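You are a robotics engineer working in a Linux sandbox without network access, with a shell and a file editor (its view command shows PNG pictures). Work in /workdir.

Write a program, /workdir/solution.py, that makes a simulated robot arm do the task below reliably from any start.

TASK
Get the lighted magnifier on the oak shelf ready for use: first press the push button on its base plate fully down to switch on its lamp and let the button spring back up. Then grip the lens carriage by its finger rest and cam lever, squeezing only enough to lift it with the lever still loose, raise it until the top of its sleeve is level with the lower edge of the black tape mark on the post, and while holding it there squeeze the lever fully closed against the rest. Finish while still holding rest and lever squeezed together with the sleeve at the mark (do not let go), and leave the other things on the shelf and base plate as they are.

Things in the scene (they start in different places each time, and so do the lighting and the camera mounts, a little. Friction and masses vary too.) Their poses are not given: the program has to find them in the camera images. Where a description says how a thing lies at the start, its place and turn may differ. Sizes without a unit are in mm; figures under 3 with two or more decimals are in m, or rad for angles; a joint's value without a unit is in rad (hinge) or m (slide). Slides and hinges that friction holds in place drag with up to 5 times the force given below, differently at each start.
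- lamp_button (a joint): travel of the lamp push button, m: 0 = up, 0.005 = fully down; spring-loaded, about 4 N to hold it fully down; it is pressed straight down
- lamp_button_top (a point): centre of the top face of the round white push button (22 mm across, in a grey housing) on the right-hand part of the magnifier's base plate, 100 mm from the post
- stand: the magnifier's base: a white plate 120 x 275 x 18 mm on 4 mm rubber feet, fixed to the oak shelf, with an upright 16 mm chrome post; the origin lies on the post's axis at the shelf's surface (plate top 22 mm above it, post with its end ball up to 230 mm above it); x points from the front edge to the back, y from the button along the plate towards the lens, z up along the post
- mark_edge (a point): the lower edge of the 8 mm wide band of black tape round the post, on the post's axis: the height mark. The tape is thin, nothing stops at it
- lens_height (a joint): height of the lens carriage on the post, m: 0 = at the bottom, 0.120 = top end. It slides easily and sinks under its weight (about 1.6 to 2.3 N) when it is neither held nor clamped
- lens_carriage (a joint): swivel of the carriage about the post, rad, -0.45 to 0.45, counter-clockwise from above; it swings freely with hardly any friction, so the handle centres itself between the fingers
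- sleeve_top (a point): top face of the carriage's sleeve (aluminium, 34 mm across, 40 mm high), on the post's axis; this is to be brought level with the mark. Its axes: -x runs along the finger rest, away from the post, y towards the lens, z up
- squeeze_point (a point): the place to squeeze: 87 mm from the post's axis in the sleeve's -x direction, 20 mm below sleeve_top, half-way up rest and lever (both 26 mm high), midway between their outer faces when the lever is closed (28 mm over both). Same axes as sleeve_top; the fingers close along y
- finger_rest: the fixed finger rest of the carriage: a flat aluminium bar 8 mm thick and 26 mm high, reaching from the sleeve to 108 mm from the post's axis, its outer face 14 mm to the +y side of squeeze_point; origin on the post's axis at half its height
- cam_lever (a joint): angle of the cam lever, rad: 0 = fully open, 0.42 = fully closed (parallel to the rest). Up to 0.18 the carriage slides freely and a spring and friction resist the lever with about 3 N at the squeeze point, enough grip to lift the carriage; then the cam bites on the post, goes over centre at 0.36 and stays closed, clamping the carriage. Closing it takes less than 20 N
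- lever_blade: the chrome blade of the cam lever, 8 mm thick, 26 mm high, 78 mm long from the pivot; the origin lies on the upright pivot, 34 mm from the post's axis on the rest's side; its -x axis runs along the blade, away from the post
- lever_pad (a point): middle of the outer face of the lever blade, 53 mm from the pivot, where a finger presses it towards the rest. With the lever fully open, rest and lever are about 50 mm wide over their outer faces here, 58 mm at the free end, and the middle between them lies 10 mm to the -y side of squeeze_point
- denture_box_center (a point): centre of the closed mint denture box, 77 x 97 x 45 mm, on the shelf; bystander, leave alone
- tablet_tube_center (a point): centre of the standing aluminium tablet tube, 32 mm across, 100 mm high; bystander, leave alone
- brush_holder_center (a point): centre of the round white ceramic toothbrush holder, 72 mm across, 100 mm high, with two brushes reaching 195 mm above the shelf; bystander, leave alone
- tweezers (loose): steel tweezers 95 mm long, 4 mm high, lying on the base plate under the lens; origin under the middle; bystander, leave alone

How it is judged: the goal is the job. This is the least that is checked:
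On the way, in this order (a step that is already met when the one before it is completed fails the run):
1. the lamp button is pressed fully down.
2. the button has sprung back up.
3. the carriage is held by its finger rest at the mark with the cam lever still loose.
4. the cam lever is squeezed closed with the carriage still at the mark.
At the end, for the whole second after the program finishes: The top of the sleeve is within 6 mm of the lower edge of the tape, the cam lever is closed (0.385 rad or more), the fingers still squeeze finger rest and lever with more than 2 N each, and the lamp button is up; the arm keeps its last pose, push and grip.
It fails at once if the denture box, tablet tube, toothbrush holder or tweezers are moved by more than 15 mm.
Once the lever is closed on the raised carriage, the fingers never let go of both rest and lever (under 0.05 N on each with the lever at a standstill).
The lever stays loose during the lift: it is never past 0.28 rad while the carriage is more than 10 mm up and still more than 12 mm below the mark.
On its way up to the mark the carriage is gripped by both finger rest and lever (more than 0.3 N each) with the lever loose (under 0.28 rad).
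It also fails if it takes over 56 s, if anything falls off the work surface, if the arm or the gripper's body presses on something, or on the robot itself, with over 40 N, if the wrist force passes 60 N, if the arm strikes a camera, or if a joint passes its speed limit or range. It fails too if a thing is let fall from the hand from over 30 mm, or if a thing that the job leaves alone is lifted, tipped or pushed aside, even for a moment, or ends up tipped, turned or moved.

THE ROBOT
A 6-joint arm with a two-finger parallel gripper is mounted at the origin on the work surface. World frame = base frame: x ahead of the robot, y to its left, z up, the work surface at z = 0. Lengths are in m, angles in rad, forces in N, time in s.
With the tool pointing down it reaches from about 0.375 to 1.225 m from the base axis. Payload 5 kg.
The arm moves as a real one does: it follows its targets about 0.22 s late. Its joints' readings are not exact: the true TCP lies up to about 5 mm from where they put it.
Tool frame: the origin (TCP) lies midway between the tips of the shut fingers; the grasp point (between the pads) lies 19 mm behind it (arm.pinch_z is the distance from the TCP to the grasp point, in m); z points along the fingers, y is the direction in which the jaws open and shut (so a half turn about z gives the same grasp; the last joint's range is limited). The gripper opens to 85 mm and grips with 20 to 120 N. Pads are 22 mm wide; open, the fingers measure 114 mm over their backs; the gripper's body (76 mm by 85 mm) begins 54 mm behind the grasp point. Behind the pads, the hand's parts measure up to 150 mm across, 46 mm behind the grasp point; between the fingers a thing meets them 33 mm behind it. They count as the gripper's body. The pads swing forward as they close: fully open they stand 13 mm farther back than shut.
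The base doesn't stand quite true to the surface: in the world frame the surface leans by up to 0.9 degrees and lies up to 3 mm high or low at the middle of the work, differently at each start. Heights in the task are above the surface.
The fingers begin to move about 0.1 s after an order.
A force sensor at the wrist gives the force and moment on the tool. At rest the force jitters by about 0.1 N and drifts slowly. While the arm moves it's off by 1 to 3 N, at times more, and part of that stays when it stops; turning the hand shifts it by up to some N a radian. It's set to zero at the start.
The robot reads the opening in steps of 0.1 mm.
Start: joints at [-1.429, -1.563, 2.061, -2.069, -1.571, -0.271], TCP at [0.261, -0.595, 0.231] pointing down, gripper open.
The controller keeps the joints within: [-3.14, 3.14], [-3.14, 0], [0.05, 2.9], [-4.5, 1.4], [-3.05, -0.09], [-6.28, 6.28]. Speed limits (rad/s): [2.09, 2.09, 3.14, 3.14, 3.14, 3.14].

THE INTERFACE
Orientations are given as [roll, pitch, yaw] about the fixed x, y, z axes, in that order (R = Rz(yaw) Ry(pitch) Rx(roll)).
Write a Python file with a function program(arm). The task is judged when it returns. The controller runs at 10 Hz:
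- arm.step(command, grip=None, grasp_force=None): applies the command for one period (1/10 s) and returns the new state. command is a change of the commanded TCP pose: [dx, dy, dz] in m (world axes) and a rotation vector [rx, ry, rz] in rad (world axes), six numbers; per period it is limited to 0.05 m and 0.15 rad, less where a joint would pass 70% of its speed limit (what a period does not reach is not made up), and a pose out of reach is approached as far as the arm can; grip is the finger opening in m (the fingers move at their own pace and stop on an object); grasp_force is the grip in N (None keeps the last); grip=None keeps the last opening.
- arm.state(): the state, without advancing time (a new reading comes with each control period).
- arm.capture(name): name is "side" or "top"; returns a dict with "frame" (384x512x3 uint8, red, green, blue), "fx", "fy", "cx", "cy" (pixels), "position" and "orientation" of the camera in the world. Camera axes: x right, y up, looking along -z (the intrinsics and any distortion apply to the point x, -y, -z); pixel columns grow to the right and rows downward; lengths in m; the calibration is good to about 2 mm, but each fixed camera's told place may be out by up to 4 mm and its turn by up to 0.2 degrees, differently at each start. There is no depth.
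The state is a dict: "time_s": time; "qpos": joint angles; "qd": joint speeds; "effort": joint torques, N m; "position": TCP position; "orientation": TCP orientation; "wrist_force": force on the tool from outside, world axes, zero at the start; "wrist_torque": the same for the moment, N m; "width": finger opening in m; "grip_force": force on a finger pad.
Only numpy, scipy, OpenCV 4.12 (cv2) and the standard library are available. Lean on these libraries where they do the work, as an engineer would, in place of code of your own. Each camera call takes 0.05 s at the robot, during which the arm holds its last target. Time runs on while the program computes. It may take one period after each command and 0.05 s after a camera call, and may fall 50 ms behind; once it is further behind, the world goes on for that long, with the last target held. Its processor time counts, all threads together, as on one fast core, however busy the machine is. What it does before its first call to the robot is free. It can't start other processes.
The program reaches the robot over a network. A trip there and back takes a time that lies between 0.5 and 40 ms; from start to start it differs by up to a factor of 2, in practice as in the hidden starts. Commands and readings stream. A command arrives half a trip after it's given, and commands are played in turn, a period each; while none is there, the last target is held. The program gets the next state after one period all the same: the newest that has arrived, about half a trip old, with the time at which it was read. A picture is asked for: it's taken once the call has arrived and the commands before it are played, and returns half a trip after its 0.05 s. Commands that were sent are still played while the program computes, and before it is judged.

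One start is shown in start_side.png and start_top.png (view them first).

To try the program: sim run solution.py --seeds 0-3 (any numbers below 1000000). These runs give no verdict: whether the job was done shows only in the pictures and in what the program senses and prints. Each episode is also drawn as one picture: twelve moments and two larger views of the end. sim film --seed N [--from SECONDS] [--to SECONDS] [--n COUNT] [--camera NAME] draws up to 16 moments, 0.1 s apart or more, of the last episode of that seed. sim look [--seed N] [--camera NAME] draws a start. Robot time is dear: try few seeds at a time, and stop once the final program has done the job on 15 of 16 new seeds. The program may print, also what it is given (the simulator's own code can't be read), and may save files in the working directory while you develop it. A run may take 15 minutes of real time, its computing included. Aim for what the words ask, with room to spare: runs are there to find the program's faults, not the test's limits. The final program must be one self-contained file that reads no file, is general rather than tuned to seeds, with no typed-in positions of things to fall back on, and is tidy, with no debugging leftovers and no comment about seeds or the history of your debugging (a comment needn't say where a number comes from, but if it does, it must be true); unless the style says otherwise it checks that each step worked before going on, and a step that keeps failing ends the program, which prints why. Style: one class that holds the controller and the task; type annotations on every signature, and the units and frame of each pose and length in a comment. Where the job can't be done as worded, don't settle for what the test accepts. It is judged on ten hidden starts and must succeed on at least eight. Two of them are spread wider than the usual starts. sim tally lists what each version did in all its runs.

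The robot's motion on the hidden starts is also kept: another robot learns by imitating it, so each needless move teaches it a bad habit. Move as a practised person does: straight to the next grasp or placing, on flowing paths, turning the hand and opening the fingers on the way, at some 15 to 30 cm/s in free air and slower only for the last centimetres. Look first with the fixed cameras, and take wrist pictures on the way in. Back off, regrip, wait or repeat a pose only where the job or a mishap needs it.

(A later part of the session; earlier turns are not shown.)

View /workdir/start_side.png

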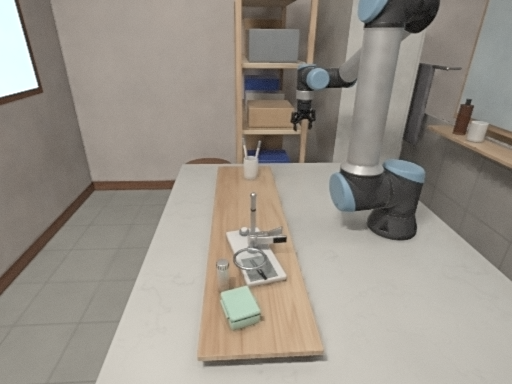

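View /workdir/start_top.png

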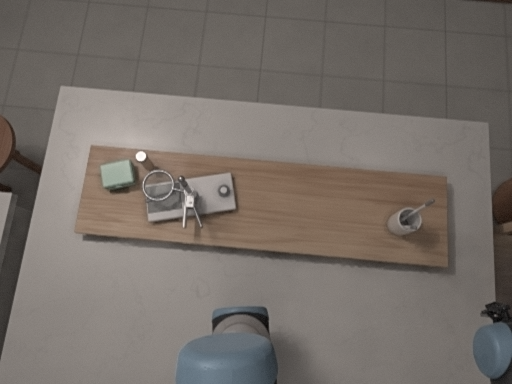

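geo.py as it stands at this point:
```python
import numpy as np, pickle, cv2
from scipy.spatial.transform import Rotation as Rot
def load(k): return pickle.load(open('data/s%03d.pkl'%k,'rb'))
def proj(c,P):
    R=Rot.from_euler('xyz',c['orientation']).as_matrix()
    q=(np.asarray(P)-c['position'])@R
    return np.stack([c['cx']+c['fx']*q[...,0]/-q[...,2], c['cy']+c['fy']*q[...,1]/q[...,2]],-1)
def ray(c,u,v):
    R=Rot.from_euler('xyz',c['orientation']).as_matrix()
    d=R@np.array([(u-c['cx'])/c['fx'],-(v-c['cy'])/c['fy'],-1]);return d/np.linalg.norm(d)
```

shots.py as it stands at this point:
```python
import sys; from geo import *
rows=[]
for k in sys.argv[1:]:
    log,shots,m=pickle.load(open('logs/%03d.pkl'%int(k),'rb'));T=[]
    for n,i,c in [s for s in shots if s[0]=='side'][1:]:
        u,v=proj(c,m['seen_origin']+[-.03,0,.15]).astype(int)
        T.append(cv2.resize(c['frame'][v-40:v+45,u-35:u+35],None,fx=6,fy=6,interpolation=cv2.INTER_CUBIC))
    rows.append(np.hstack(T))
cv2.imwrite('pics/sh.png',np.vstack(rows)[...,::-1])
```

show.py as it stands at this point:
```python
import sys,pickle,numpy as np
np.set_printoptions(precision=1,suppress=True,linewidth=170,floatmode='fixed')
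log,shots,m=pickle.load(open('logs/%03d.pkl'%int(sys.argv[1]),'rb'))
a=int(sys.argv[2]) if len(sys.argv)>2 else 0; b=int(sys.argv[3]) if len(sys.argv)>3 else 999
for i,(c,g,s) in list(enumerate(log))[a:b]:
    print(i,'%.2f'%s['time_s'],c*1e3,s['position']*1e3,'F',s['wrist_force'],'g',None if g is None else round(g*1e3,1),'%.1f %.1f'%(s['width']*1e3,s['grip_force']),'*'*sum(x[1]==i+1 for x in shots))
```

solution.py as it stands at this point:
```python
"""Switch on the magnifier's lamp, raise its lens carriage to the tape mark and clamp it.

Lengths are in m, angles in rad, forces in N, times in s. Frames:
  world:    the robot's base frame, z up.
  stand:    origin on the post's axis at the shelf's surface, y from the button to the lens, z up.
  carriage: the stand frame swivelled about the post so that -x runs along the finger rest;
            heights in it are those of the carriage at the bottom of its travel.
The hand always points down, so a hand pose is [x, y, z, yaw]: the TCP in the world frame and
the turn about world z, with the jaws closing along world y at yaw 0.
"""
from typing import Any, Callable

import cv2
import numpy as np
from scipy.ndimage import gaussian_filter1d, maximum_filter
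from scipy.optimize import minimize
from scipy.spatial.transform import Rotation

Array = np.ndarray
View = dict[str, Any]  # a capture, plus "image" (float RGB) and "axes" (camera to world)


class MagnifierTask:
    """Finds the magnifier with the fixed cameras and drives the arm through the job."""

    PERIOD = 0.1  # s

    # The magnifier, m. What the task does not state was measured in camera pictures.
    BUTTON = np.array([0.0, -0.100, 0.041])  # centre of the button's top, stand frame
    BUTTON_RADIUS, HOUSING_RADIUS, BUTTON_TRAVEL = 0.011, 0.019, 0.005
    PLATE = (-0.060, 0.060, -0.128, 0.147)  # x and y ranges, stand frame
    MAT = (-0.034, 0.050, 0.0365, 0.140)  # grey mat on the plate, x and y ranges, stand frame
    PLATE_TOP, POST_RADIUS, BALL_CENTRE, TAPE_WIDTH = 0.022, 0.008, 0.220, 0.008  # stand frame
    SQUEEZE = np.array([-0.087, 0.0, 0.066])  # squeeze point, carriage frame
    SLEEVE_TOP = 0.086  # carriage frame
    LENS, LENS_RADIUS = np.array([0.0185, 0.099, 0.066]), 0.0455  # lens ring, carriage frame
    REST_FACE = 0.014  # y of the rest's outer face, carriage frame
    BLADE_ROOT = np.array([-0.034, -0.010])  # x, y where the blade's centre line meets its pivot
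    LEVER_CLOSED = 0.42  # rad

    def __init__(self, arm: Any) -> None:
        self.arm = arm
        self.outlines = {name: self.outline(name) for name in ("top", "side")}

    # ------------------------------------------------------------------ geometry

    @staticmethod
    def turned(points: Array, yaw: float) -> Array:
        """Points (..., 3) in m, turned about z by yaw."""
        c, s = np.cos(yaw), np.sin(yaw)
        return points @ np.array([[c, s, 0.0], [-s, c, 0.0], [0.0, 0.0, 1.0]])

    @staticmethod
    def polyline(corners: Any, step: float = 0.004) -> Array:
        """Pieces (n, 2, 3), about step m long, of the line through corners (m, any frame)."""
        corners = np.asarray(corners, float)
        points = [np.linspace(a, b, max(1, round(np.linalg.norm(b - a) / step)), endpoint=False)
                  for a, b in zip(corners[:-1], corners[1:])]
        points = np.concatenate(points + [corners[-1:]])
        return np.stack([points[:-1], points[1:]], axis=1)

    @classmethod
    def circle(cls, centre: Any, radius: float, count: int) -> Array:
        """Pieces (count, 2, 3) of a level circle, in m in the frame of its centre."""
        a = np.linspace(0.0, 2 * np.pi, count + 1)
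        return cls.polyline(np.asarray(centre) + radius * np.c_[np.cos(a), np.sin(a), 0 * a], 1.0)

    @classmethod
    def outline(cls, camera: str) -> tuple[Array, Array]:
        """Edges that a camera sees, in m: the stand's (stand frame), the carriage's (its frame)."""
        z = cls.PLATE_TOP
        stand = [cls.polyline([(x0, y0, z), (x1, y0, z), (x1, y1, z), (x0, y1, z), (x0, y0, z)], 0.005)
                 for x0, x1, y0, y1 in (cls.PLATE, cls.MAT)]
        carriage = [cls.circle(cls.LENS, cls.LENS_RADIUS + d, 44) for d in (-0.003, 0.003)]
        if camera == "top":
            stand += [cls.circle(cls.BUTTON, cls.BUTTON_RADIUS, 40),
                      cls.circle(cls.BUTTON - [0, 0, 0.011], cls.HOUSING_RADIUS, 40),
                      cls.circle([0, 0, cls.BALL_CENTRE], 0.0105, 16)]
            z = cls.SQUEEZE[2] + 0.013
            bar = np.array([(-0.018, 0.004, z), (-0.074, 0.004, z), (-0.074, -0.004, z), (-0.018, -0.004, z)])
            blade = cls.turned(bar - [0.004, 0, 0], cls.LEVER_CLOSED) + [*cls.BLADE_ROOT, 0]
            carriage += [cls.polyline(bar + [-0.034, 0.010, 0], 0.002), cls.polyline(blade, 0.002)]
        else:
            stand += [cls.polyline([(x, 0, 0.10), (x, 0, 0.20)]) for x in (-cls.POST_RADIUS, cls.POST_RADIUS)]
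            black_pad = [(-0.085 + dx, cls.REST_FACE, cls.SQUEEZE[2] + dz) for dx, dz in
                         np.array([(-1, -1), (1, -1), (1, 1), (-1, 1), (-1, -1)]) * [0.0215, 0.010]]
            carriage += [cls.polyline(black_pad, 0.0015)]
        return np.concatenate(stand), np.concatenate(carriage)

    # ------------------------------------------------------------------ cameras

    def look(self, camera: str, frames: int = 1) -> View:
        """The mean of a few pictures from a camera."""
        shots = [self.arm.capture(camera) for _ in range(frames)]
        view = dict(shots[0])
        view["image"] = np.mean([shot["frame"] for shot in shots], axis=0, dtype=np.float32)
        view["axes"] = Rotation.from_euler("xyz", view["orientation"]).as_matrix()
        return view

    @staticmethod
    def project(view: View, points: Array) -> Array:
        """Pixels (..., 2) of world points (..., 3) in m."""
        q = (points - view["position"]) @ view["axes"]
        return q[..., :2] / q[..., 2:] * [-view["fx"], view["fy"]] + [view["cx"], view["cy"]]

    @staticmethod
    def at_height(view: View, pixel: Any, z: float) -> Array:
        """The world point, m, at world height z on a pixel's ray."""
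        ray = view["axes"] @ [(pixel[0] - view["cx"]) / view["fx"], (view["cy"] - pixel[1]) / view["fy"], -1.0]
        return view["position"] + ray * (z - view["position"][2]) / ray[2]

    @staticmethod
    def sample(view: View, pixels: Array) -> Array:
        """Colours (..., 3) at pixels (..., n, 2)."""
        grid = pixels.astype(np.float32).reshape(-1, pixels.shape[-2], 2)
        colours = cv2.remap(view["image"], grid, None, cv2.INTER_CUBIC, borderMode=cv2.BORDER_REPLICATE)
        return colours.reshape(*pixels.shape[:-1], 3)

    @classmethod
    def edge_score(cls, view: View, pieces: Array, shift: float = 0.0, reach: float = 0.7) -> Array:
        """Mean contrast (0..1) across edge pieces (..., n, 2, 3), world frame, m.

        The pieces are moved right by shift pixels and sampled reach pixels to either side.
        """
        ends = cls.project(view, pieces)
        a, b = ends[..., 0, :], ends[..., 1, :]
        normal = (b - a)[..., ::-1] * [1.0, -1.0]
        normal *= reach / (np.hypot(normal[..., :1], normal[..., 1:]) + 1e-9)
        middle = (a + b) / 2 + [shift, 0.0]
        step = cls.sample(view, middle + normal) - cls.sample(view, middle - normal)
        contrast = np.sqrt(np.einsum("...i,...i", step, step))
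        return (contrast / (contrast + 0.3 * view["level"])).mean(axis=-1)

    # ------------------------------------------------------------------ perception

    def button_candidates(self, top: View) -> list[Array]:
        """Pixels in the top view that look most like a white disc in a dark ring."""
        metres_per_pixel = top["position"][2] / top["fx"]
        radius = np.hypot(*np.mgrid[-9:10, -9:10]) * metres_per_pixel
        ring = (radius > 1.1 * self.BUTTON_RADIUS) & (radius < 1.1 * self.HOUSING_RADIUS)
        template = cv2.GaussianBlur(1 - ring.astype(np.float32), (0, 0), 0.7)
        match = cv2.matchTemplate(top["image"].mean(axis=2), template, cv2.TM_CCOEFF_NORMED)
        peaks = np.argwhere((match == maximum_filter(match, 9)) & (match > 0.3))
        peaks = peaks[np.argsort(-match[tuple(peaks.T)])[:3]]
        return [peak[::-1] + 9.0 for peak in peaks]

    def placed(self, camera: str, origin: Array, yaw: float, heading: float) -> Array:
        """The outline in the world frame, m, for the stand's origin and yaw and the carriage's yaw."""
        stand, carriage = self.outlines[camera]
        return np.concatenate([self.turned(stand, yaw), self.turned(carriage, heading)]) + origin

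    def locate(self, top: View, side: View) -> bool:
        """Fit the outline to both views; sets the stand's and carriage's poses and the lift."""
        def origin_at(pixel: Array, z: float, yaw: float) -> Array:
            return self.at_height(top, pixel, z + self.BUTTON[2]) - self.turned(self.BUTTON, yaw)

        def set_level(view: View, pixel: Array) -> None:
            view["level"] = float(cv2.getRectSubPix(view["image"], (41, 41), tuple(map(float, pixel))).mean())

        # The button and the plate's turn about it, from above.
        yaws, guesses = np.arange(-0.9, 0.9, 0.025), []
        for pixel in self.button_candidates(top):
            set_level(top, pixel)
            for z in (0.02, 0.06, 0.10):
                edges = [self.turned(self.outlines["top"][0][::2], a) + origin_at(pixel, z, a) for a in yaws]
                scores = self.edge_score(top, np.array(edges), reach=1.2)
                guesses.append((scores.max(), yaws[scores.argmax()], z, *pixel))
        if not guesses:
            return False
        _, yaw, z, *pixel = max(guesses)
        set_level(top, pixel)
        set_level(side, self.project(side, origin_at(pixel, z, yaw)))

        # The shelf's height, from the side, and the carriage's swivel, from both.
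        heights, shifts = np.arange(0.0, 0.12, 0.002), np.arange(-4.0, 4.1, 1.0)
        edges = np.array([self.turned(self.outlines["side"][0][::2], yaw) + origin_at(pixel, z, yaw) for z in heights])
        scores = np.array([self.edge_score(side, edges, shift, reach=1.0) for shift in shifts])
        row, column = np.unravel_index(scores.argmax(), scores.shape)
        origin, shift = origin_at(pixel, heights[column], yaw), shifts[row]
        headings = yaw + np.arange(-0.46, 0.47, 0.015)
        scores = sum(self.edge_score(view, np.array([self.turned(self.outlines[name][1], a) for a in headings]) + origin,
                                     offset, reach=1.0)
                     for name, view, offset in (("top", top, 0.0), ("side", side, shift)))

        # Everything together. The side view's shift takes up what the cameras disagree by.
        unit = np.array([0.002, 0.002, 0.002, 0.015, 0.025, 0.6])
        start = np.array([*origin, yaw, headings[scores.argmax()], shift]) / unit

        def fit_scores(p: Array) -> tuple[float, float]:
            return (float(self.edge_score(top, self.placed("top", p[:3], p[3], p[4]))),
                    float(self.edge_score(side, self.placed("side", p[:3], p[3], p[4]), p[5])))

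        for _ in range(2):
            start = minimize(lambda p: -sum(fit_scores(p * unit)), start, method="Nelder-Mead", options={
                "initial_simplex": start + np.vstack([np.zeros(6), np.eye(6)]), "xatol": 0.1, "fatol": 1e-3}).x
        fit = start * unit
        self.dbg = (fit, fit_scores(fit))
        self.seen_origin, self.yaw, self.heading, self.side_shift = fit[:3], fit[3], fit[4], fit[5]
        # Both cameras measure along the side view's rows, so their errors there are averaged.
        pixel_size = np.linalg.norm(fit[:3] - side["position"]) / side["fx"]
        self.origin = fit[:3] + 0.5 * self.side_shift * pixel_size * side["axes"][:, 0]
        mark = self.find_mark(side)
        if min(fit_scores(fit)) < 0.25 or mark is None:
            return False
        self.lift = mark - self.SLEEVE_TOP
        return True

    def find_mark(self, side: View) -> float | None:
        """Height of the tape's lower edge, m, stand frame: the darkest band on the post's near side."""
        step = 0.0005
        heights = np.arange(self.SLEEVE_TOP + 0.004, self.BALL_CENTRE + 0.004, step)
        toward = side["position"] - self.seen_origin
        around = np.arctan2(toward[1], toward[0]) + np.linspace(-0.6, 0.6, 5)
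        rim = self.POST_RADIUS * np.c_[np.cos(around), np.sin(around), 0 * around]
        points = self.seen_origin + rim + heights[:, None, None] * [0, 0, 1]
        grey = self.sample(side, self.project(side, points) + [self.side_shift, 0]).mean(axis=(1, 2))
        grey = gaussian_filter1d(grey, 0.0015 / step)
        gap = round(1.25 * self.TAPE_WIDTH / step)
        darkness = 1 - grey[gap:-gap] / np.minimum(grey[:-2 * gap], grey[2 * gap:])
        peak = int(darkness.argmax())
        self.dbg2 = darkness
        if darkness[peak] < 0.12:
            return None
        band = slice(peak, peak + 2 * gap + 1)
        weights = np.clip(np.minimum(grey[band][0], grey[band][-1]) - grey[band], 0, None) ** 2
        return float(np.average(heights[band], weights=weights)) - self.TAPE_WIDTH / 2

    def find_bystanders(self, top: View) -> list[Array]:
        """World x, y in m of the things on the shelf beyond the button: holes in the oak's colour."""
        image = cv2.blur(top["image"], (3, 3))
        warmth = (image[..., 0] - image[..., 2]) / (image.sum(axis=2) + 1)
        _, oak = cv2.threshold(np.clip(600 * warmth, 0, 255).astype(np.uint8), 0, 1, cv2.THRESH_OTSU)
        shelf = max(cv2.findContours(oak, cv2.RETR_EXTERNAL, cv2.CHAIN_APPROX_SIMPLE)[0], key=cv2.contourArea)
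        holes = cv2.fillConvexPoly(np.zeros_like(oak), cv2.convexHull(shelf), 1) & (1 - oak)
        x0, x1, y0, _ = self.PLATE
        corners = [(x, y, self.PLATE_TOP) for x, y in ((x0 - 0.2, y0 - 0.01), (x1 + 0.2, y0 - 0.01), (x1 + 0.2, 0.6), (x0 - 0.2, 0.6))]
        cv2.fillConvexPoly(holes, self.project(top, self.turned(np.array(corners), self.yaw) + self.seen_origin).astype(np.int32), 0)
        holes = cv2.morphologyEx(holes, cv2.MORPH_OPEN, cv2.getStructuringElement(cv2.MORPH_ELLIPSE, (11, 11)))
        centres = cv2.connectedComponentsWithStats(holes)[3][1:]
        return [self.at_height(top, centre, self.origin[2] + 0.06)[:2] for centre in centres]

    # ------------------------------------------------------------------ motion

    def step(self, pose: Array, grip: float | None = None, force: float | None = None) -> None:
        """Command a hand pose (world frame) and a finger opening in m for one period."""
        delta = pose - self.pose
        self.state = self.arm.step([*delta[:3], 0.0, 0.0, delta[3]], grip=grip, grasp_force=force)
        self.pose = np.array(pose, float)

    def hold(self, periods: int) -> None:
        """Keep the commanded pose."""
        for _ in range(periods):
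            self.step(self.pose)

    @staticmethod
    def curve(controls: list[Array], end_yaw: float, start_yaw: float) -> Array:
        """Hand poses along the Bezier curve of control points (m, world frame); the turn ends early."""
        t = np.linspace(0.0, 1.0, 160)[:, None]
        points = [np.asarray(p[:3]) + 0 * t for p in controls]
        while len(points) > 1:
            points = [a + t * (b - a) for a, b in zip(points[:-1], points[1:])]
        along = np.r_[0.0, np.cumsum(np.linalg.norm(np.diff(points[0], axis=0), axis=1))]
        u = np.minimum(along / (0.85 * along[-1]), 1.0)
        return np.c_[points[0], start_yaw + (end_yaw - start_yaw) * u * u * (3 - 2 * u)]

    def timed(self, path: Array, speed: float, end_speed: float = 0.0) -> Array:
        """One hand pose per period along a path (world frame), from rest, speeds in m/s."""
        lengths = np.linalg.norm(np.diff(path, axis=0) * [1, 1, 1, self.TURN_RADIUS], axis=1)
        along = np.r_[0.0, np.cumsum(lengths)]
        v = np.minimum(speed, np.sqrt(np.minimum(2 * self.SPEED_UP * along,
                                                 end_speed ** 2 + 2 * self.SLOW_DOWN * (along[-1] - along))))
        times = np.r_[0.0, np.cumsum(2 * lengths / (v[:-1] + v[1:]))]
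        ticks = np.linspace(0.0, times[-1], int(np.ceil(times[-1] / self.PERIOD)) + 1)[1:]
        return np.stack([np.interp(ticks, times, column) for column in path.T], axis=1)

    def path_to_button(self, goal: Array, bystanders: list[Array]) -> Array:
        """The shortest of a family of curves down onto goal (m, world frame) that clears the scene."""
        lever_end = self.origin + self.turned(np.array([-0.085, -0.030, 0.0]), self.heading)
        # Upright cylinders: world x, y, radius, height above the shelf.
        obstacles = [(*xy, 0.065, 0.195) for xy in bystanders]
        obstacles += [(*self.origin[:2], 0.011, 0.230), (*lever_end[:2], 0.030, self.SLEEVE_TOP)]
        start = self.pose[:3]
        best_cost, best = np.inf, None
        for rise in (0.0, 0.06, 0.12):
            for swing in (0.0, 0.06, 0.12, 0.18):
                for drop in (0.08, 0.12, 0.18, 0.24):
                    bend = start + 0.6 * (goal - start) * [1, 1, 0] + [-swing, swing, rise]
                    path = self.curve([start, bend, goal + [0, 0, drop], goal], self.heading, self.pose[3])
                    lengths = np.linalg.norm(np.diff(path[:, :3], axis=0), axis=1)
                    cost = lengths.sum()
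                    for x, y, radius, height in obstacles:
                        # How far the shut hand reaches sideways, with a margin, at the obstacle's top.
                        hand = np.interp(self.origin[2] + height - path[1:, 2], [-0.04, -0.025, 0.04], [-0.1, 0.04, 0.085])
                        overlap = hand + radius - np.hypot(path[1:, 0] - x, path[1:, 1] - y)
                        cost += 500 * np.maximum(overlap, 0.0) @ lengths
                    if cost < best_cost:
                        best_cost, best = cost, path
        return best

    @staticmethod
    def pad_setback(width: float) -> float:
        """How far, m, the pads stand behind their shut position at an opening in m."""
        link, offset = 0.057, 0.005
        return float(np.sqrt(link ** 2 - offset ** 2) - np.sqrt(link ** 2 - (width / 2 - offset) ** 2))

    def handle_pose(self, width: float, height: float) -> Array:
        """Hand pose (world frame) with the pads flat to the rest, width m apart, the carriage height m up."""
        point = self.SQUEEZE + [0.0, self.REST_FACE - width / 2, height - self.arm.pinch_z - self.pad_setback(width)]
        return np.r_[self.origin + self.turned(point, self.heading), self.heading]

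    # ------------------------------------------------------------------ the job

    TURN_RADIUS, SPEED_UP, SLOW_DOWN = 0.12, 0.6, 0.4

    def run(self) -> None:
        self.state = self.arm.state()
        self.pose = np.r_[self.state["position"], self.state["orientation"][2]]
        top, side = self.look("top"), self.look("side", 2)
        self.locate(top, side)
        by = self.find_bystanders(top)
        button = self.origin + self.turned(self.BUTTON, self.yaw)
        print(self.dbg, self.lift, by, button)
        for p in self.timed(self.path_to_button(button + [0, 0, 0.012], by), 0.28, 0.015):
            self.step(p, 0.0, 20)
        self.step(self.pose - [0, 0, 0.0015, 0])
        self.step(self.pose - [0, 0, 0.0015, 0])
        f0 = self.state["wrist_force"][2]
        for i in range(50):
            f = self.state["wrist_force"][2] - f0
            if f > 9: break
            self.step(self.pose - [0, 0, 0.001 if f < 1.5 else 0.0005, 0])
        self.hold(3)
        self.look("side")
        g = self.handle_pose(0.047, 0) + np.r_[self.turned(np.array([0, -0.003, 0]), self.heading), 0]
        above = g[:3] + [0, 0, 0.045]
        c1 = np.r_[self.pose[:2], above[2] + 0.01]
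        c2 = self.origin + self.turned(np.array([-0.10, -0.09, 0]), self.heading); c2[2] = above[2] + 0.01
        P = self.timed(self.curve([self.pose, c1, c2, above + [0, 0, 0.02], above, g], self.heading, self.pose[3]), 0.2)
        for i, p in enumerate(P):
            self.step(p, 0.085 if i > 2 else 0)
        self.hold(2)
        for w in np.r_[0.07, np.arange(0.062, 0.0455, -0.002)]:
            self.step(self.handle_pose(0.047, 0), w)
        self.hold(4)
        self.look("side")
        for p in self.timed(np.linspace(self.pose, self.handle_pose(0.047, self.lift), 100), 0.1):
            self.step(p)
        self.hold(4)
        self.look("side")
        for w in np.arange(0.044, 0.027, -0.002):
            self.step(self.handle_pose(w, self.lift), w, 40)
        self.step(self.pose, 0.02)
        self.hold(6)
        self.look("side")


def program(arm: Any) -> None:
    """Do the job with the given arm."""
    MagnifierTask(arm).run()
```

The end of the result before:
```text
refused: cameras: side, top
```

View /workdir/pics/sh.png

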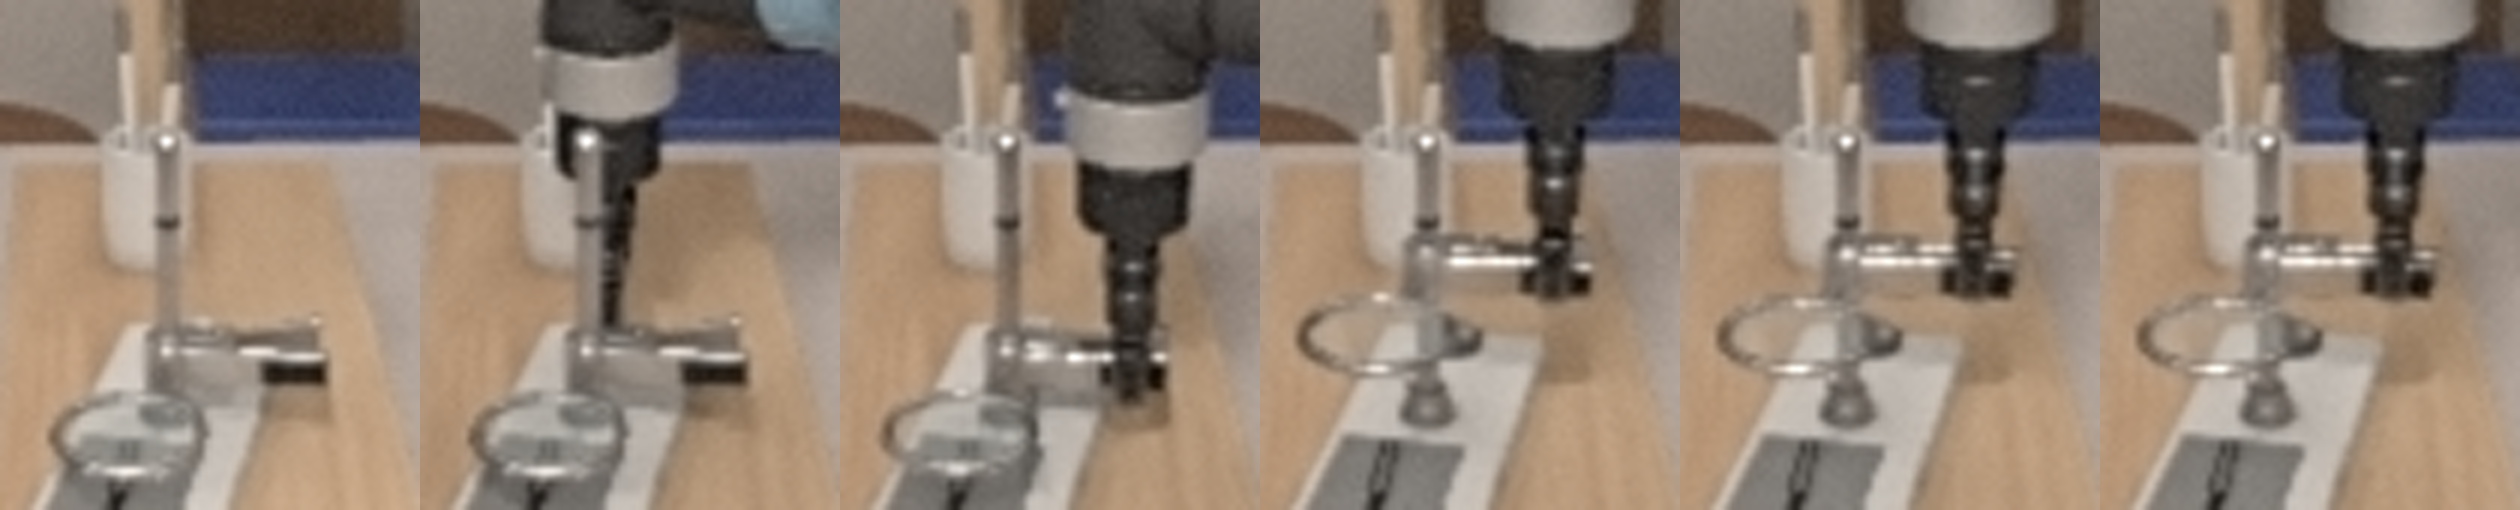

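```bash
cd /workdir; python3 - <<'E'
p1=open('part1.py').read(); p2=open('part2.py').read()
p2=p2[:p2.index('    def handle_pose')]
p2=p2.replace('''        shelf = max(cv2.findContours(oak, cv2.RETR_EXTERNAL, cv2.CHAIN_APPROX_SIMPLE)[0], key=cv2.contourArea)
        holes = cv2.fillConvexPoly(np.zeros_like(oak), cv2.convexHull(shelf), 1) & (1 - oak)
        x0, x1, y0, _ = self.PLATE
        corners = [(x, y, self.PLATE_TOP) for x, y in ((x0 - 0.2, y0 - 0.01), (x1 + 0.2, y0 - 0.01), (x1 + 0.2, 0.6), (x0 - 0.2, 0.6))]
        cv2.fillConvexPoly(holes, self.project(top, self.turned(np.array(corners), self.yaw) + self.seen_origin).astype(np.int32), 0)
''','''        post = tuple(map(float, self.project(top, self.seen_origin)))
        hulls = map(cv2.convexHull, cv2.findContours(oak, cv2.RETR_EXTERNAL, cv2.CHAIN_APPROX_SIMPLE)[0])
        shelf = max(hulls, key=lambda hull: cv2.pointPolygonTest(hull, post, True))
        holes = cv2.fillConvexPoly(np.zeros_like(oak), shelf, 1) & (1 - oak)
        x0, x1, y0, y1 = np.add(self.PLATE, [-0.06, 0.04, -0.008, 0.04])
        magnifier = self.turned(np.array([(x0, y0, 0), (x1, y0, 0), (x1, y1, 0), (x0, y1, 0)]), self.yaw)
        cv2.fillConvexPoly(holes, self.project(top, magnifier + self.seen_origin).astype(np.int32), 0)
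''').replace('of the things on the shelf beyond the button','of the other things on the shelf')
p2=p2.replace('''    # ------------------------------------------------------------------ motion
''','''    def carriage_height(self, expected: float) -> float:
        """The carriage's height above its bottom stop, m, from its lens ring in a new side view."""
        side = self.look("side")
        side["level"] = self.side_level
        ring = self.outlines["side"][1][:2 * self.RING_PIECES]
        heights = expected + np.arange(-0.020, 0.0101, 0.0005)
        scores = [self.edge_score(side, self.turned(ring, heading) + self.seen_origin
                                  + heights[:, None, None, None] * [0, 0, 1], self.side_shift)
                  for heading in self.grip_yaw + np.arange(-0.21, 0.1, 0.02)]
        self.dbg3 = np.array(scores)
        return float(heights[np.max(scores, axis=0).argmax()])

    # ------------------------------------------------------------------ motion
''')
p2=p2.replace('''        self.pose = np.array(pose, float)
''','''        self.pose = np.array(pose, float)
''')
p2+='''    def handle_pose(self, height: float) -> Array:
        """Hand pose (world frame) at the squeeze point, facing the post, with the carriage height m up."""
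        point = self.SQUEEZE + [0.0, 0.0, height - self.arm.pinch_z - self.pad_setback(self.CARRY_WIDTH)]
        return np.r_[self.origin + self.turned(point, self.grip_yaw), self.grip_yaw]

    # ------------------------------------------------------------------ the job

    def survey(self) -> None:
        """Find the magnifier, its mark and the things around it."""
        for _ in range(3):
            top = self.look("top")
            if self.locate(top, self.look("side", 2)):
                self.bystanders = self.find_bystanders(top)
                # The hand faces the post from the middle of the open handle; the carriage centres itself.
                self.grip_yaw = self.heading + self.OPEN_HANDLE_TURN
                return
        raise RuntimeError("the magnifier or its tape mark cannot be seen")

    def push_down(self, top: float) -> bool:
        """Feel down for the button, seen at world height top in m, and press it to its stop."""
        down = np.array([0.0, 0.0, -1.0, 0.0])
        for _ in range(2):
            self.step(self.pose + down * self.FEEL_SPEED * self.PERIOD)
        unloaded = self.state["wrist_force"][2]
        while self.state["grip_force"] < self.TOUCH and self.state["wrist_force"][2] - unloaded < 3.5:
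            if self.state["position"][2] < top - 0.016:
                return False
            self.step(self.pose + down * self.FEEL_SPEED * self.PERIOD)
        touched = self.state["position"][2]
        # The target leads the arm only by a little, which bounds the force at the button's stop.
        while self.state["wrist_force"][2] - unloaded < self.PRESS_FORCE:
            if self.state["position"][2] < touched - 2 * self.BUTTON_TRAVEL:
                return False
            self.step(self.pose + down * max(0.00005, self.pose[2] - self.state["position"][2] + 0.0007))
        self.button_bottom = self.state["position"][2]
        return touched - self.button_bottom > 0.4 * self.BUTTON_TRAVEL

    def press_button(self) -> None:
        """Press the lamp button fully down with the shut fingertips."""
        button = self.origin + self.turned(self.BUTTON, self.yaw)
        above = button + [0.0, 0.0, self.FEEL_FROM]
        for pose in self.timed(self.path_to_button(above), self.TRAVEL_SPEED, self.FEEL_SPEED):
            self.step(pose, 0.0, self.SQUEEZE_FORCE)
        for attempt, offset in enumerate(([0.0, 0.0, 0.0], [0.0, 0.008, 0.0], [0.0, -0.008, 0.0])):
            if attempt:
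                goal = above + offset
                for pose in self.timed(self.curve([self.pose, above + [0, 0, 0.01], goal], self.pose[3]), 0.05):
                    self.step(pose)
            if self.push_down(button[2]):
                # The stop tells the magnifier's height as the arm reads it.
                self.origin[2] = self.button_bottom + self.BUTTON_TRAVEL - self.BUTTON[2]
                print("dz %.1f" % (1e3 * (self.origin[2] - self.seen_origin[2])))
                return
        raise RuntimeError("the button does not go down under the fingers")

    def release_button(self) -> None:
        """Ease off the button and check that it follows the fingertips up."""
        for _ in range(6):
            self.step(self.pose + [0.0, 0.0, self.FEEL_SPEED * self.PERIOD, 0.0])
            if self.state["position"][2] > self.button_bottom + 0.001 and self.state["grip_force"] > self.TOUCH:
                return
        raise RuntimeError("the button does not spring back")

    def reach_handle(self, via: list[Array]) -> None:
        """Come down around rest and lever with open fingers, by way of control points (m, world frame)."""
        goal = self.handle_pose(0.0)
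        path = self.curve([self.pose, *via, goal + [0, 0, 0.07, 0], goal + [0, 0, 0.055, 0], goal], self.grip_yaw)
        for pose in self.timed(path, self.REACH_SPEED):
            clear_of_button = self.state["position"][2] > self.button_bottom + 2 * self.BUTTON_TRAVEL
            self.step(pose, self.OPEN_WIDTH if clear_of_button else None)
            if clear_of_button and self.state["wrist_force"][2] > self.BUMP_FORCE:
                self.step(np.r_[self.state["position"] + [0.0, 0.0, 0.005], self.pose[3]])
                raise RuntimeError("the hand bumped into something on its way to the handle")

    def grip_handle(self) -> float | None:
        """Close until the lever gives; returns the opening, m, at which it did, or None."""
        for width in np.r_[0.078, 0.068, np.arange(0.062, 0.038, -0.002)]:
            self.step(self.pose, width)
            if self.state["grip_force"] > self.LEVER_GIVES:
                return self.state["width"] + 0.001
        return None

    def raise_carriage(self, open_width: float) -> bool:
        """Lift the carriage to the mark; open_width is the open handle's width at the pads, m."""
        # The lever's friction adds to the grip only while it is being closed, so the fingers
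        # creep shut all the way up, and stop short of where the cam bites.
        loosest = self.state["width"] - 0.002
        tightest = self.CLOSED_WIDTH + self.CARRY_SHARE * (open_width - self.CLOSED_WIDTH)
        target = self.lift + self.SQUEEZE_SINK
        poses = self.timed(np.linspace(self.pose, self.handle_pose(target), 100), self.LIFT_SPEED)
        poses = np.vstack([poses, poses[-1], poses[-1], poses[-1]])
        for pose, width in zip(poses, np.linspace(loosest, tightest, len(poses))):
            self.step(pose, width)
        for _ in range(4):
            if self.state["grip_force"] < self.TOUCH:
                return False
            short = target - self.carriage_height(target)
            print("short %.1f" % (short * 1e3))
            if abs(short) < self.HEIGHT_TOLERANCE:
                return True
            for pose in self.timed(np.linspace(self.pose, self.pose + [0, 0, short, 0], 20), self.LIFT_SPEED):
                self.step(pose)
            self.hold(3)
        raise RuntimeError("the carriage does not come to the mark")

    def bring_to_mark(self) -> None:
        """Go from the button to the handle, grip it lightly and raise it; regrip if it is lost."""
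        height = self.handle_pose(0.065)[2]
        corner = self.origin + self.turned(np.array([-0.10, -0.09, 0.0]), self.heading)
        via = [np.r_[self.pose[:2], height], np.r_[corner[:2], height]]
        for _ in range(3):
            self.reach_handle(via)
            open_width = self.grip_handle()
            print("w0", open_width)
            if open_width is not None and self.raise_carriage(open_width):
                return
            self.step(self.pose, self.OPEN_WIDTH)
            self.hold(3)
            via = []
        raise RuntimeError("the fingers get no hold on rest and lever")

    def clamp(self) -> None:
        """Squeeze the lever shut in one stroke, so that the fingers keep up as it snaps over centre."""
        for force in (self.SQUEEZE_FORCE, 1.5 * self.SQUEEZE_FORCE):
            self.step(self.pose, 0.0, force)
            self.hold(4)
            if abs(self.state["width"] - self.CLOSED_WIDTH) < 0.002 and self.state["grip_force"] > 10.0:
                break
        else:
            raise RuntimeError(f"the lever does not close: the fingers stop at {1000 * self.state['width']:.1f} mm")
        error = self.carriage_height(self.lift) - self.lift
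        if abs(error) > 0.006:
            raise RuntimeError(f"the carriage is clamped {1000 * error:+.1f} mm from the mark")
        print(f"Done: lever closed, sleeve seen {1000 * error:+.1f} mm from the mark.")

    def run(self) -> None:
        """The whole job; a step that keeps failing ends it."""
        self.state = self.arm.state()
        self.pose = np.r_[self.state["position"], self.state["orientation"][2]]
        try:
            self.survey()
            self.press_button()
            self.release_button()
            self.bring_to_mark()
            self.clamp()
        except RuntimeError as reason:
            print(f"Stopped: {reason}")


def program(arm: Any) -> None:
    """Do the job with the given arm."""
    MagnifierTask(arm).run()
'''
p2=p2.replace('''    @staticmethod
    def curve(controls: list[Array], end_yaw: float, start_yaw: float) -> Array:''','''    def curve(self, controls: list[Array], end_yaw: float) -> Array:''').replace("start_yaw + (end_yaw - start_yaw)","self.pose[3] + (end_yaw - self.pose[3])").replace("goal], self.heading, self.pose[3])","goal], self.yaw)").replace("goal: Array, bystanders: list[Array])","goal: Array)").replace("for xy in bystanders","for xy in self.bystanders")
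p1=p1.replace('''    LEVER_CLOSED = 0.42  # rad
''','''    LEVER_CLOSED = 0.42  # rad
    OPEN_HANDLE_TURN = 0.12  # rad about the post, from the closed handle's middle to the open one's
    RING_PIECES = 44  # edge pieces on each rim of the lens ring

    # The grip: finger openings and heights in m.
    OPEN_WIDTH, CARRY_WIDTH, CLOSED_WIDTH = 0.085, 0.047, 0.028
    CARRY_SHARE = 0.66  # of the lever's stroke still to go at the mark; the cam bites at about 0.58
    SQUEEZE_SINK = 0.001  # the pads swing down as they shut and take the carriage along
    HEIGHT_TOLERANCE = 0.0025
    FEEL_FROM = 0.012  # height above the seen button from which the fingers feel for it

    # Forces in N: on a pad, and (press, bump) at the wrist.
    TOUCH, LEVER_GIVES, SQUEEZE_FORCE, PRESS_FORCE, BUMP_FORCE = 0.3, 1.3, 30.0, 9.0, 15.0

    # Speeds in m/s, accelerations in m/s^2; a turn counts as travel at TURN_RADIUS m.
    TRAVEL_SPEED, REACH_SPEED, LIFT_SPEED, FEEL_SPEED = 0.28, 0.20, 0.12, 0.015
    SPEED_UP, SLOW_DOWN, TURN_RADIUS = 0.6, 0.4, 0.08
''').replace("+ d, 44)","+ d, cls.RING_PIECES)").replace("        self.seen_origin, self.yaw,","        self.side_level = side[\"level\"]\n        self.seen_origin, self.yaw,")
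open('solution.py','w').write(p1+p2)
E
cat > ring.py <<'E'
import sys; from geo import *; from solution import MagnifierTask as M
for k in sys.argv[1:]:
    log,shots,d=pickle.load(open('logs/%03d.pkl'%int(k),'rb'))
    class A:
        def capture(s,n): return s.c
    m=M(A()); vars(m).update(d); S=[s for s in shots if s[0]=='side']
    if 'side_level' not in d: m.side_level=130; m.grip_yaw=m.heading+.05
    o=[]
    for n,i,c in S[1:]:
        m.arm.c=c; e=m.lift if i and log[i-1][0][2]>m.origin[2]+.075 else 0
        h=m.carriage_height(e); pr=m.dbg3.max(0);p=pr.argmax();q=pr.copy();q[max(0,p-8):p+9]=0
        o.append('%d: %+.1f (%.2f/%.2f h%d)'%(i,(h-e)*1e3,pr[p],q.max(),m.dbg3.max(1).argmax()))
    print(k,'lift %.0f'%(m.lift*1e3),*o)
E
python3 ring.py 0; cat solution.py wrap.txt > dev.py; sim run dev.py --seeds 0-2; python3 ring.py 1 2 3; python3 show.py 1 22; python3 shots.py 1 2 3
```

```text
0 lift 79 0: -4.5 (0.54/0.51 h9) 46: -4.0 (0.52/0.50 h9) 76: -1.5 (0.50/0.50 h5) 90: -8.5 (0.49/0.48 h5) 106: -7.5 (0.47/0.45 h5) 116: -6.0 (0.47/0.46 h9)
seed 0: ran (13.08 s, 0.07 s of it while the program computed)
  peaks (forces smoothed over 0.04 s; joint_speed as a share of its limit): {'wrist_N': 17.65, 'joint_speed': 0.28}
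  printed:
    dz 4.7
    w0 0.055131000000000006
    short -3.0
    short 7.0
    short 2.0
    Done: lever closed, sleeve seen -2.0 mm from the mark.
    log 2
seed 1: ran (13.32 s, 0.06 s of it while the program computed)
  peaks (forces smoothed over 0.04 s; joint_speed as a share of its limit): {'wrist_N': 19.45, 'joint_speed': 0.26}
  printed:
    dz -2.1
    w0 0.055131000000000006
    short 6.0
    short -0.5
    Done: lever closed, sleeve seen -1.5 mm from the mark.
    log 3
seed 2: ran (11.72 s, 0.11 s of it while the program computed)
  peaks (forces smoothed over 0.04 s; joint_speed as a share of its limit): {'wrist_N': 18.75, 'joint_speed': 0.22}
  printed:
    dz 5.4
    w0 0.053136
    short -0.0
    Done: lever closed, sleeve seen -3.0 mm from the mark.
    log 1
seed 0 drawn, picture: /workdir/pics/film_20_0.png
seed 1 drawn, picture: /workdir/pics/film_20_1.png
seed 2 drawn, picture: /workdir/pics/film_20_2.png
3 run
1 lift 79 0: -4.5 (0.50/0.48 h6) 85: +1.0 (0.46/0.41 h3) 90: -3.0 (0.45/0.44 h8) 100: -3.0 (0.45/0.44 h8)
2 lift 91 0: -4.5 (0.46/0.44 h2) 87: +4.0 (0.44/0.42 h5) 92: -6.0 (0.47/0.45 h3) 98: -1.0 (0.45/0.44 h2) 103: -2.0 (0.45/0.44 h7) 113: +6.0 (0.44/0.44 h9)
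3 lift 49 0: -1.0 (0.60/0.57 h4) 95: -5.0 (0.58/0.53 h0) 101: +1.5 (0.58/0.54 h0) 106: -1.5 (0.59/0.54 h4) 116: -0.5 (0.59/0.54 h3)
22 2.57 [ 574.7 -179.1  129.2] [ 553.2 -209.1  155.9] F [0.3 0.9 1.1] g 0.0 0.0 0.0 
23 2.67 [ 579.5 -172.6  116.9] [ 564.1 -194.4  143.6] F [-0.8  1.4 -0.7] g 0.0 0.0 0.0 
24 2.77 [ 581.8 -169.6  106.6] [ 572.1 -183.4  131.1] F [ 0.4  2.5 -1.5] g 0.0 0.0 0.0 
25 2.87 [ 582.4 -168.7   99.6] [ 577.3 -176.1  119.3] F [-0.2  1.5 -0.3] g 0.0 0.0 0.0 
26 2.97 [ 582.5 -168.6   96.2] [ 580.2 -171.9  109.4] F [0.4 0.4 0.1] g 0.0 0.0 0.0 
27 3.07 [ 582.5 -168.6   94.7] [ 581.5 -169.9  102.4] F [-0.2  0.8 -0.4] g None 0.0 0.0 
28 3.17 [ 582.5 -168.6   93.2] [ 582.1 -169.1   98.1] F [ 0.5  0.8 -0.1] g None 0.0 0.0 
29 3.27 [ 582.5 -168.6   91.7] [ 582.4 -168.8   95.5] F [-0.1  0.3  0.0] g None 0.0 0.0 
30 3.37 [ 582.5 -168.6   90.2] [ 582.5 -168.7   93.6] F [0.3 0.5 0.3] g None 0.0 0.0 
31 3.47 [ 582.5 -168.6   88.7] [ 582.5 -168.7   92.0] F [-0.1  0.5  0.2] g None 0.0 0.0 
32 3.57 [ 582.5 -168.6   87.2] [ 582.5 -168.7   90.4] F [0.1 0.7 0.3] g None 0.0 0.0 
33 3.67 [ 582.5 -168.6   85.7] [ 582.5 -168.7   88.9] F [-0.5  0.5  1.9] g None 0.0 0.7 
34 3.77 [ 582.5 -168.6   85.6] [ 582.6 -168.6   87.5] F [-1.4  1.6  2.5] g None 0.0 1.1 
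35 3.87 [ 582.5 -168.6   85.6] [ 582.6 -168.6   86.5] F [-1.0  1.5  3.4] g None 0.0 1.4 
36 3.97 [ 582.5 -168.6   85.5] [ 582.6 -168.6   86.0] F [-1.3  1.7  3.4] g None 0.0 1.5 
37 4.07 [ 582.5 -168.6   85.3] [ 582.6 -168.6   85.8] F [-1.0  1.6  3.4] g None 0.0 1.6 
38 4.17 [ 582.5 -168.6   85.1] [ 582.6 -168.6   85.6] F [-1.7  1.7  3.5] g None 0.0 1.6 
39 4.27 [ 582.5 -168.6   84.9] [ 582.6 -168.6   85.4] F [-1.1  1.9  3.9] g None 0.0 1.7 
40 4.37 [ 582.5 -168.6   84.7] [ 582.6 -168.6   85.2] F [-1.2  1.8  3.9] g None 0.0 1.8 
41 4.47 [ 582.5 -168.6   84.5] [ 582.6 -168.6   85.0] F [-1.2  2.3  4.2] g None 0.0 1.8 
42 4.57 [ 582.5 -168.6   84.3] [ 582.6 -168.6   84.8] F [-1.1  2.3  4.4] g None 0.0 1.9 
43 4.67 [ 582.5 -168.6   84.1] [ 582.6 -168.6   84.7] F [-1.4  2.5  5.5] g None 0.0 2.5 
44 4.77 [ 582.5 -168.6   84.0] [ 582.6 -168.7   84.6] F [-3.4  3.6  9.3] g None 0.0 4.3 
45 4.87 [ 582.5 -168.6   85.5] [ 582.6 -168.7   84.5] F [-4.7  4.2 11.9] g None 0.0 5.7 
46 4.97 [ 582.5 -168.6   87.0] [ 582.6 -168.6   84.8] F [-1.3  1.9  4.0] g None 0.0 1.9 
47 5.07 [ 582.5 -168.6   88.5] [ 582.5 -168.6   85.7] F [-1.5  1.8  3.1] g None 0.0 1.6 
48 5.17 [ 582.5 -168.6   91.3] [ 582.5 -168.6   87.0] F [-1.1  1.3  2.2] g None 0.0 1.3 
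49 5.27 [ 581.6 -168.4   99.5] [ 582.5 -168.6   88.9] F [0.3 0.7 1.0] g None 0.0 0.7 
50 5.37 [ 577.9 -167.3  112.6] [ 582.1 -168.6   93.0] F [-0.1  1.3 -1.2] g None 0.0 0.0 
51 5.47 [ 568.7 -163.5  128.0] [ 580.4 -168.1  101.1] F [ 0.3  0.0 -0.8] g None 0.0 0.0 
52 5.57 [ 556.2 -156.1  140.1] [ 575.9 -166.4  113.0] F [-0.2  1.3  0.1] g 85.0 0.0 0.0 
53 5.67 [ 543.4 -144.9  148.2] [ 567.7 -162.3  126.0] F [ 0.9 -0.4 -0.9] g 85.0 13.3 0.0 
54 5.77 [ 532.3 -130.5  152.8] [ 556.9 -154.9  137.3] F [ 0.5 -1.0  1.8] g 85.0 28.3 0.0 
55 5.87 [ 524.2 -113.5  153.7] [ 545.6 -144.2  145.6] F [-0.8 -2.2  0.6] g 85.0 43.2 0.0 
56 5.97 [519.9 -95.5 149.7] [ 535.3 -130.4  150.4] F [-1.7  1.2  0.6] g 85.0 58.1 0.0 
57 6.07 [519.2 -81.0 137.9] [ 527.7 -114.5  151.1] F [-2.0  0.8  2.0] g 85.0 72.4 0.0 
58 6.17 [519.7 -75.5 122.4] [523.2 -98.6 146.4] F [-0.6  1.4  1.5] g 85.0 84.5 0.0 
59 6.27 [520.0 -74.3 109.6] [521.2 -86.6 136.3] F [-0.3 -0.3  0.3] g 85.0 85.0 0.0 
60 6.37 [520.0 -74.1 100.4] [520.5 -79.6 123.9] F [-0.3  3.0 -0.3] g 85.0 85.0 0.0 
61 6.47 [520.0 -74.1  94.9] [520.2 -76.3 112.4] F [ 0.2  1.9 -0.1] g 85.0 85.0 0.0 
62 6.57 [520.0 -74.1  93.0] [520.1 -74.9 103.4] F [ 0.7  1.1 -1.1] g 85.0 85.0 0.0 
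63 6.67 [520.0 -74.1  93.0] [520.0 -74.4  97.7] F [-0.6  0.4 -1.0] g 78.0 85.0 0.0 
64 6.77 [520.0 -74.1  93.0] [519.9 -74.2  94.8] F [ 0.9  1.1 -0.6] g 68.0 78.1 0.0 
65 6.87 [520.0 -74.1  93.0] [520.0 -74.1  93.6] F [0.3 0.8 0.3] g 62.0 68.2 0.0 
66 6.97 [520.0 -74.1  93.0] [520.0 -74.1  93.3] F [-0.1 -0.0  0.5] g 60.0 62.0 0.4 
67 7.07 [520.0 -74.1  93.0] [520.0 -74.1  93.1] F [-0.1 -0.1  0.7] g 58.0 60.0 0.4 
68 7.17 [520.0 -74.1  93.0] [520.0 -74.1  93.1] F [-0.4 -0.1  0.4] g 56.0 58.0 0.4 
69 7.27 [520.0 -74.1  93.0] [520.0 -74.1  93.0] F [-0.5  0.1  0.6] g 54.0 56.0 0.4 
70 7.37 [520.0 -74.1  93.0] [520.0 -74.1  93.0] F [-0.7 -0.0  0.6] g 52.0 54.0 0.4 
71 7.47 [520.0 -74.1  93.0] [519.9 -74.1  93.0] F [-1.7  0.8  1.5] g 50.0 52.1 3.4 
72 7.57 [520.0 -74.1  95.5] [519.8 -74.0  92.9] F [-3.5  1.5  2.4] g 50.1 50.1 3.6 
73 7.67 [520.0 -74.1 103.1] [519.8 -73.9  93.8] F [-1.0  1.9 -0.9] g 49.7 50.1 2.4 
74 7.77 [520.0 -74.1 114.0] [519.7 -73.9  97.2] F [-0.7  1.9 -3.5] g 49.2 49.7 3.2 
75 7.87 [520.0 -74.1 125.0] [519.7 -73.9 104.0] F [-2.2  1.0 -3.1] g 48.7 49.2 3.4 
76 7.97 [520.0 -74.1 136.0] [519.7 -73.9 113.2] F [-2.6  0.6 -2.7] g 48.3 48.8 3.5 
77 8.07 [520.0 -74.1 147.0] [519.6 -73.9 123.4] F [-4.3  1.8 -1.8] g 47.8 48.4 3.6 
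78 8.17 [520.0 -74.1 157.8] [519.6 -73.9 134.1] F [-3.8  0.3 -2.9] g 47.4 47.9 3.6 
79 8.27 [520.0 -74.1 166.2] [519.6 -73.9 144.9] F [-5.2  1.5 -3.2] g 46.9 47.5 3.6 
80 8.37 [520.0 -74.1 171.3] [519.6 -73.9 155.0] F [-5.3  1.7 -2.3] g 46.4 46.9 3.7 
81 8.47 [520.0 -74.1 173.0] [519.6 -73.9 163.0] F [-3.8  0.9 -2.2] g 46.0 46.6 3.7 
82 8.57 [520.0 -74.1 173.0] [519.6 -73.9 168.2] F [-4.5  1.3 -2.6] g 45.5 46.0 3.8 
83 8.67 [520.0 -74.1 173.0] [519.6 -73.9 170.8] F [-4.1  1.6 -2.2] g 45.1 45.6 3.8 
84 8.77 [520.0 -74.1 173.0] [519.5 -73.9 171.9] F [-4.5  1.3 -2.8] g 44.6 45.1 3.8 *
85 8.92 [520.0 -74.1 173.0] [519.5 -73.9 172.3] F [-4.0  1.3 -2.6] g 0.0 44.7 3.8 
86 9.02 [520.0 -74.1 173.0] [518.6 -73.6 171.8] F [-16.6   0.9   2.0] g None 31.5 9.5 
87 9.12 [520.0 -74.1 173.0] [518.6 -73.8 171.8] F [-12.4  -3.5  -6.5] g None 27.7 30.8 
88 9.22 [520.0 -74.1 173.0] [518.6 -73.8 171.7] F [-11.8  -3.7  -7.5] g None 27.7 30.9 
89 9.32 [520.0 -74.1 173.0] [518.6 -73.8 171.7] F [-12.0  -3.8  -7.4] g None 27.7 30.9 *
90 9.47 [520.0 -74.1 173.0] [518.6 -73.8 171.7] F [-11.9  -3.7  -7.4] g None 27.7 30.9 
91 9.57 [520.0 -74.1 173.0] [518.6 -73.8 171.7] F [-11.8  -3.6  -7.2] g None 27.7 30.9 
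92 9.67 [520.0 -74.1 173.0] [518.6 -73.8 171.7] F [-11.9  -3.6  -7.3] g None 27.7 30.9 
93 9.77 [520.0 -74.1 173.0] [518.6 -73.8 171.7] F [-11.7  -3.7  -7.3] g None 27.7 30.9 
94 9.87 [520.0 -74.1 173.0] [518.6 -73.8 171.7] F [-11.9  -3.7  -7.3] g None 27.7 30.9 
95 9.97 [520.0 -74.1 173.0] [518.6 -73.8 171.7] F [-11.9  -3.8  -7.3] g None 27.7 30.9 
96 10.07 [520.0 -74.1 173.0] [518.6 -73.8 171.7] F [-12.0  -4.0  -7.4] g None 27.7 30.9 
97 10.17 [520.0 -74.1 173.0] [518.6 -73.8 171.7] F [-12.0  -3.7  -7.3] g None 27.7 30.9 
98 10.27 [520.0 -74.1 173.0] [518.6 -73.8 171.7] F [-11.9  -3.9  -7.4] g None 27.7 30.9 
99 10.37 [520.0 -74.1 173.0] [518.6 -73.8 171.7] F [-11.9  -3.7  -7.3] g None 27.7 30.9 *
Traceback (most recent call last):
  File "/workdir/shots.py", line 9, in <module>
    cv2.imwrite('pics/sh.png',np.vstack(rows)[...,::-1])
                              ~~~~~~~~~^^^^^^
ValueError: all the input array dimensions except for the concatenation axis must match exactly, but along dimension 1, the array at index 0 has size 1680 and the array at index 1 has size 2520
```

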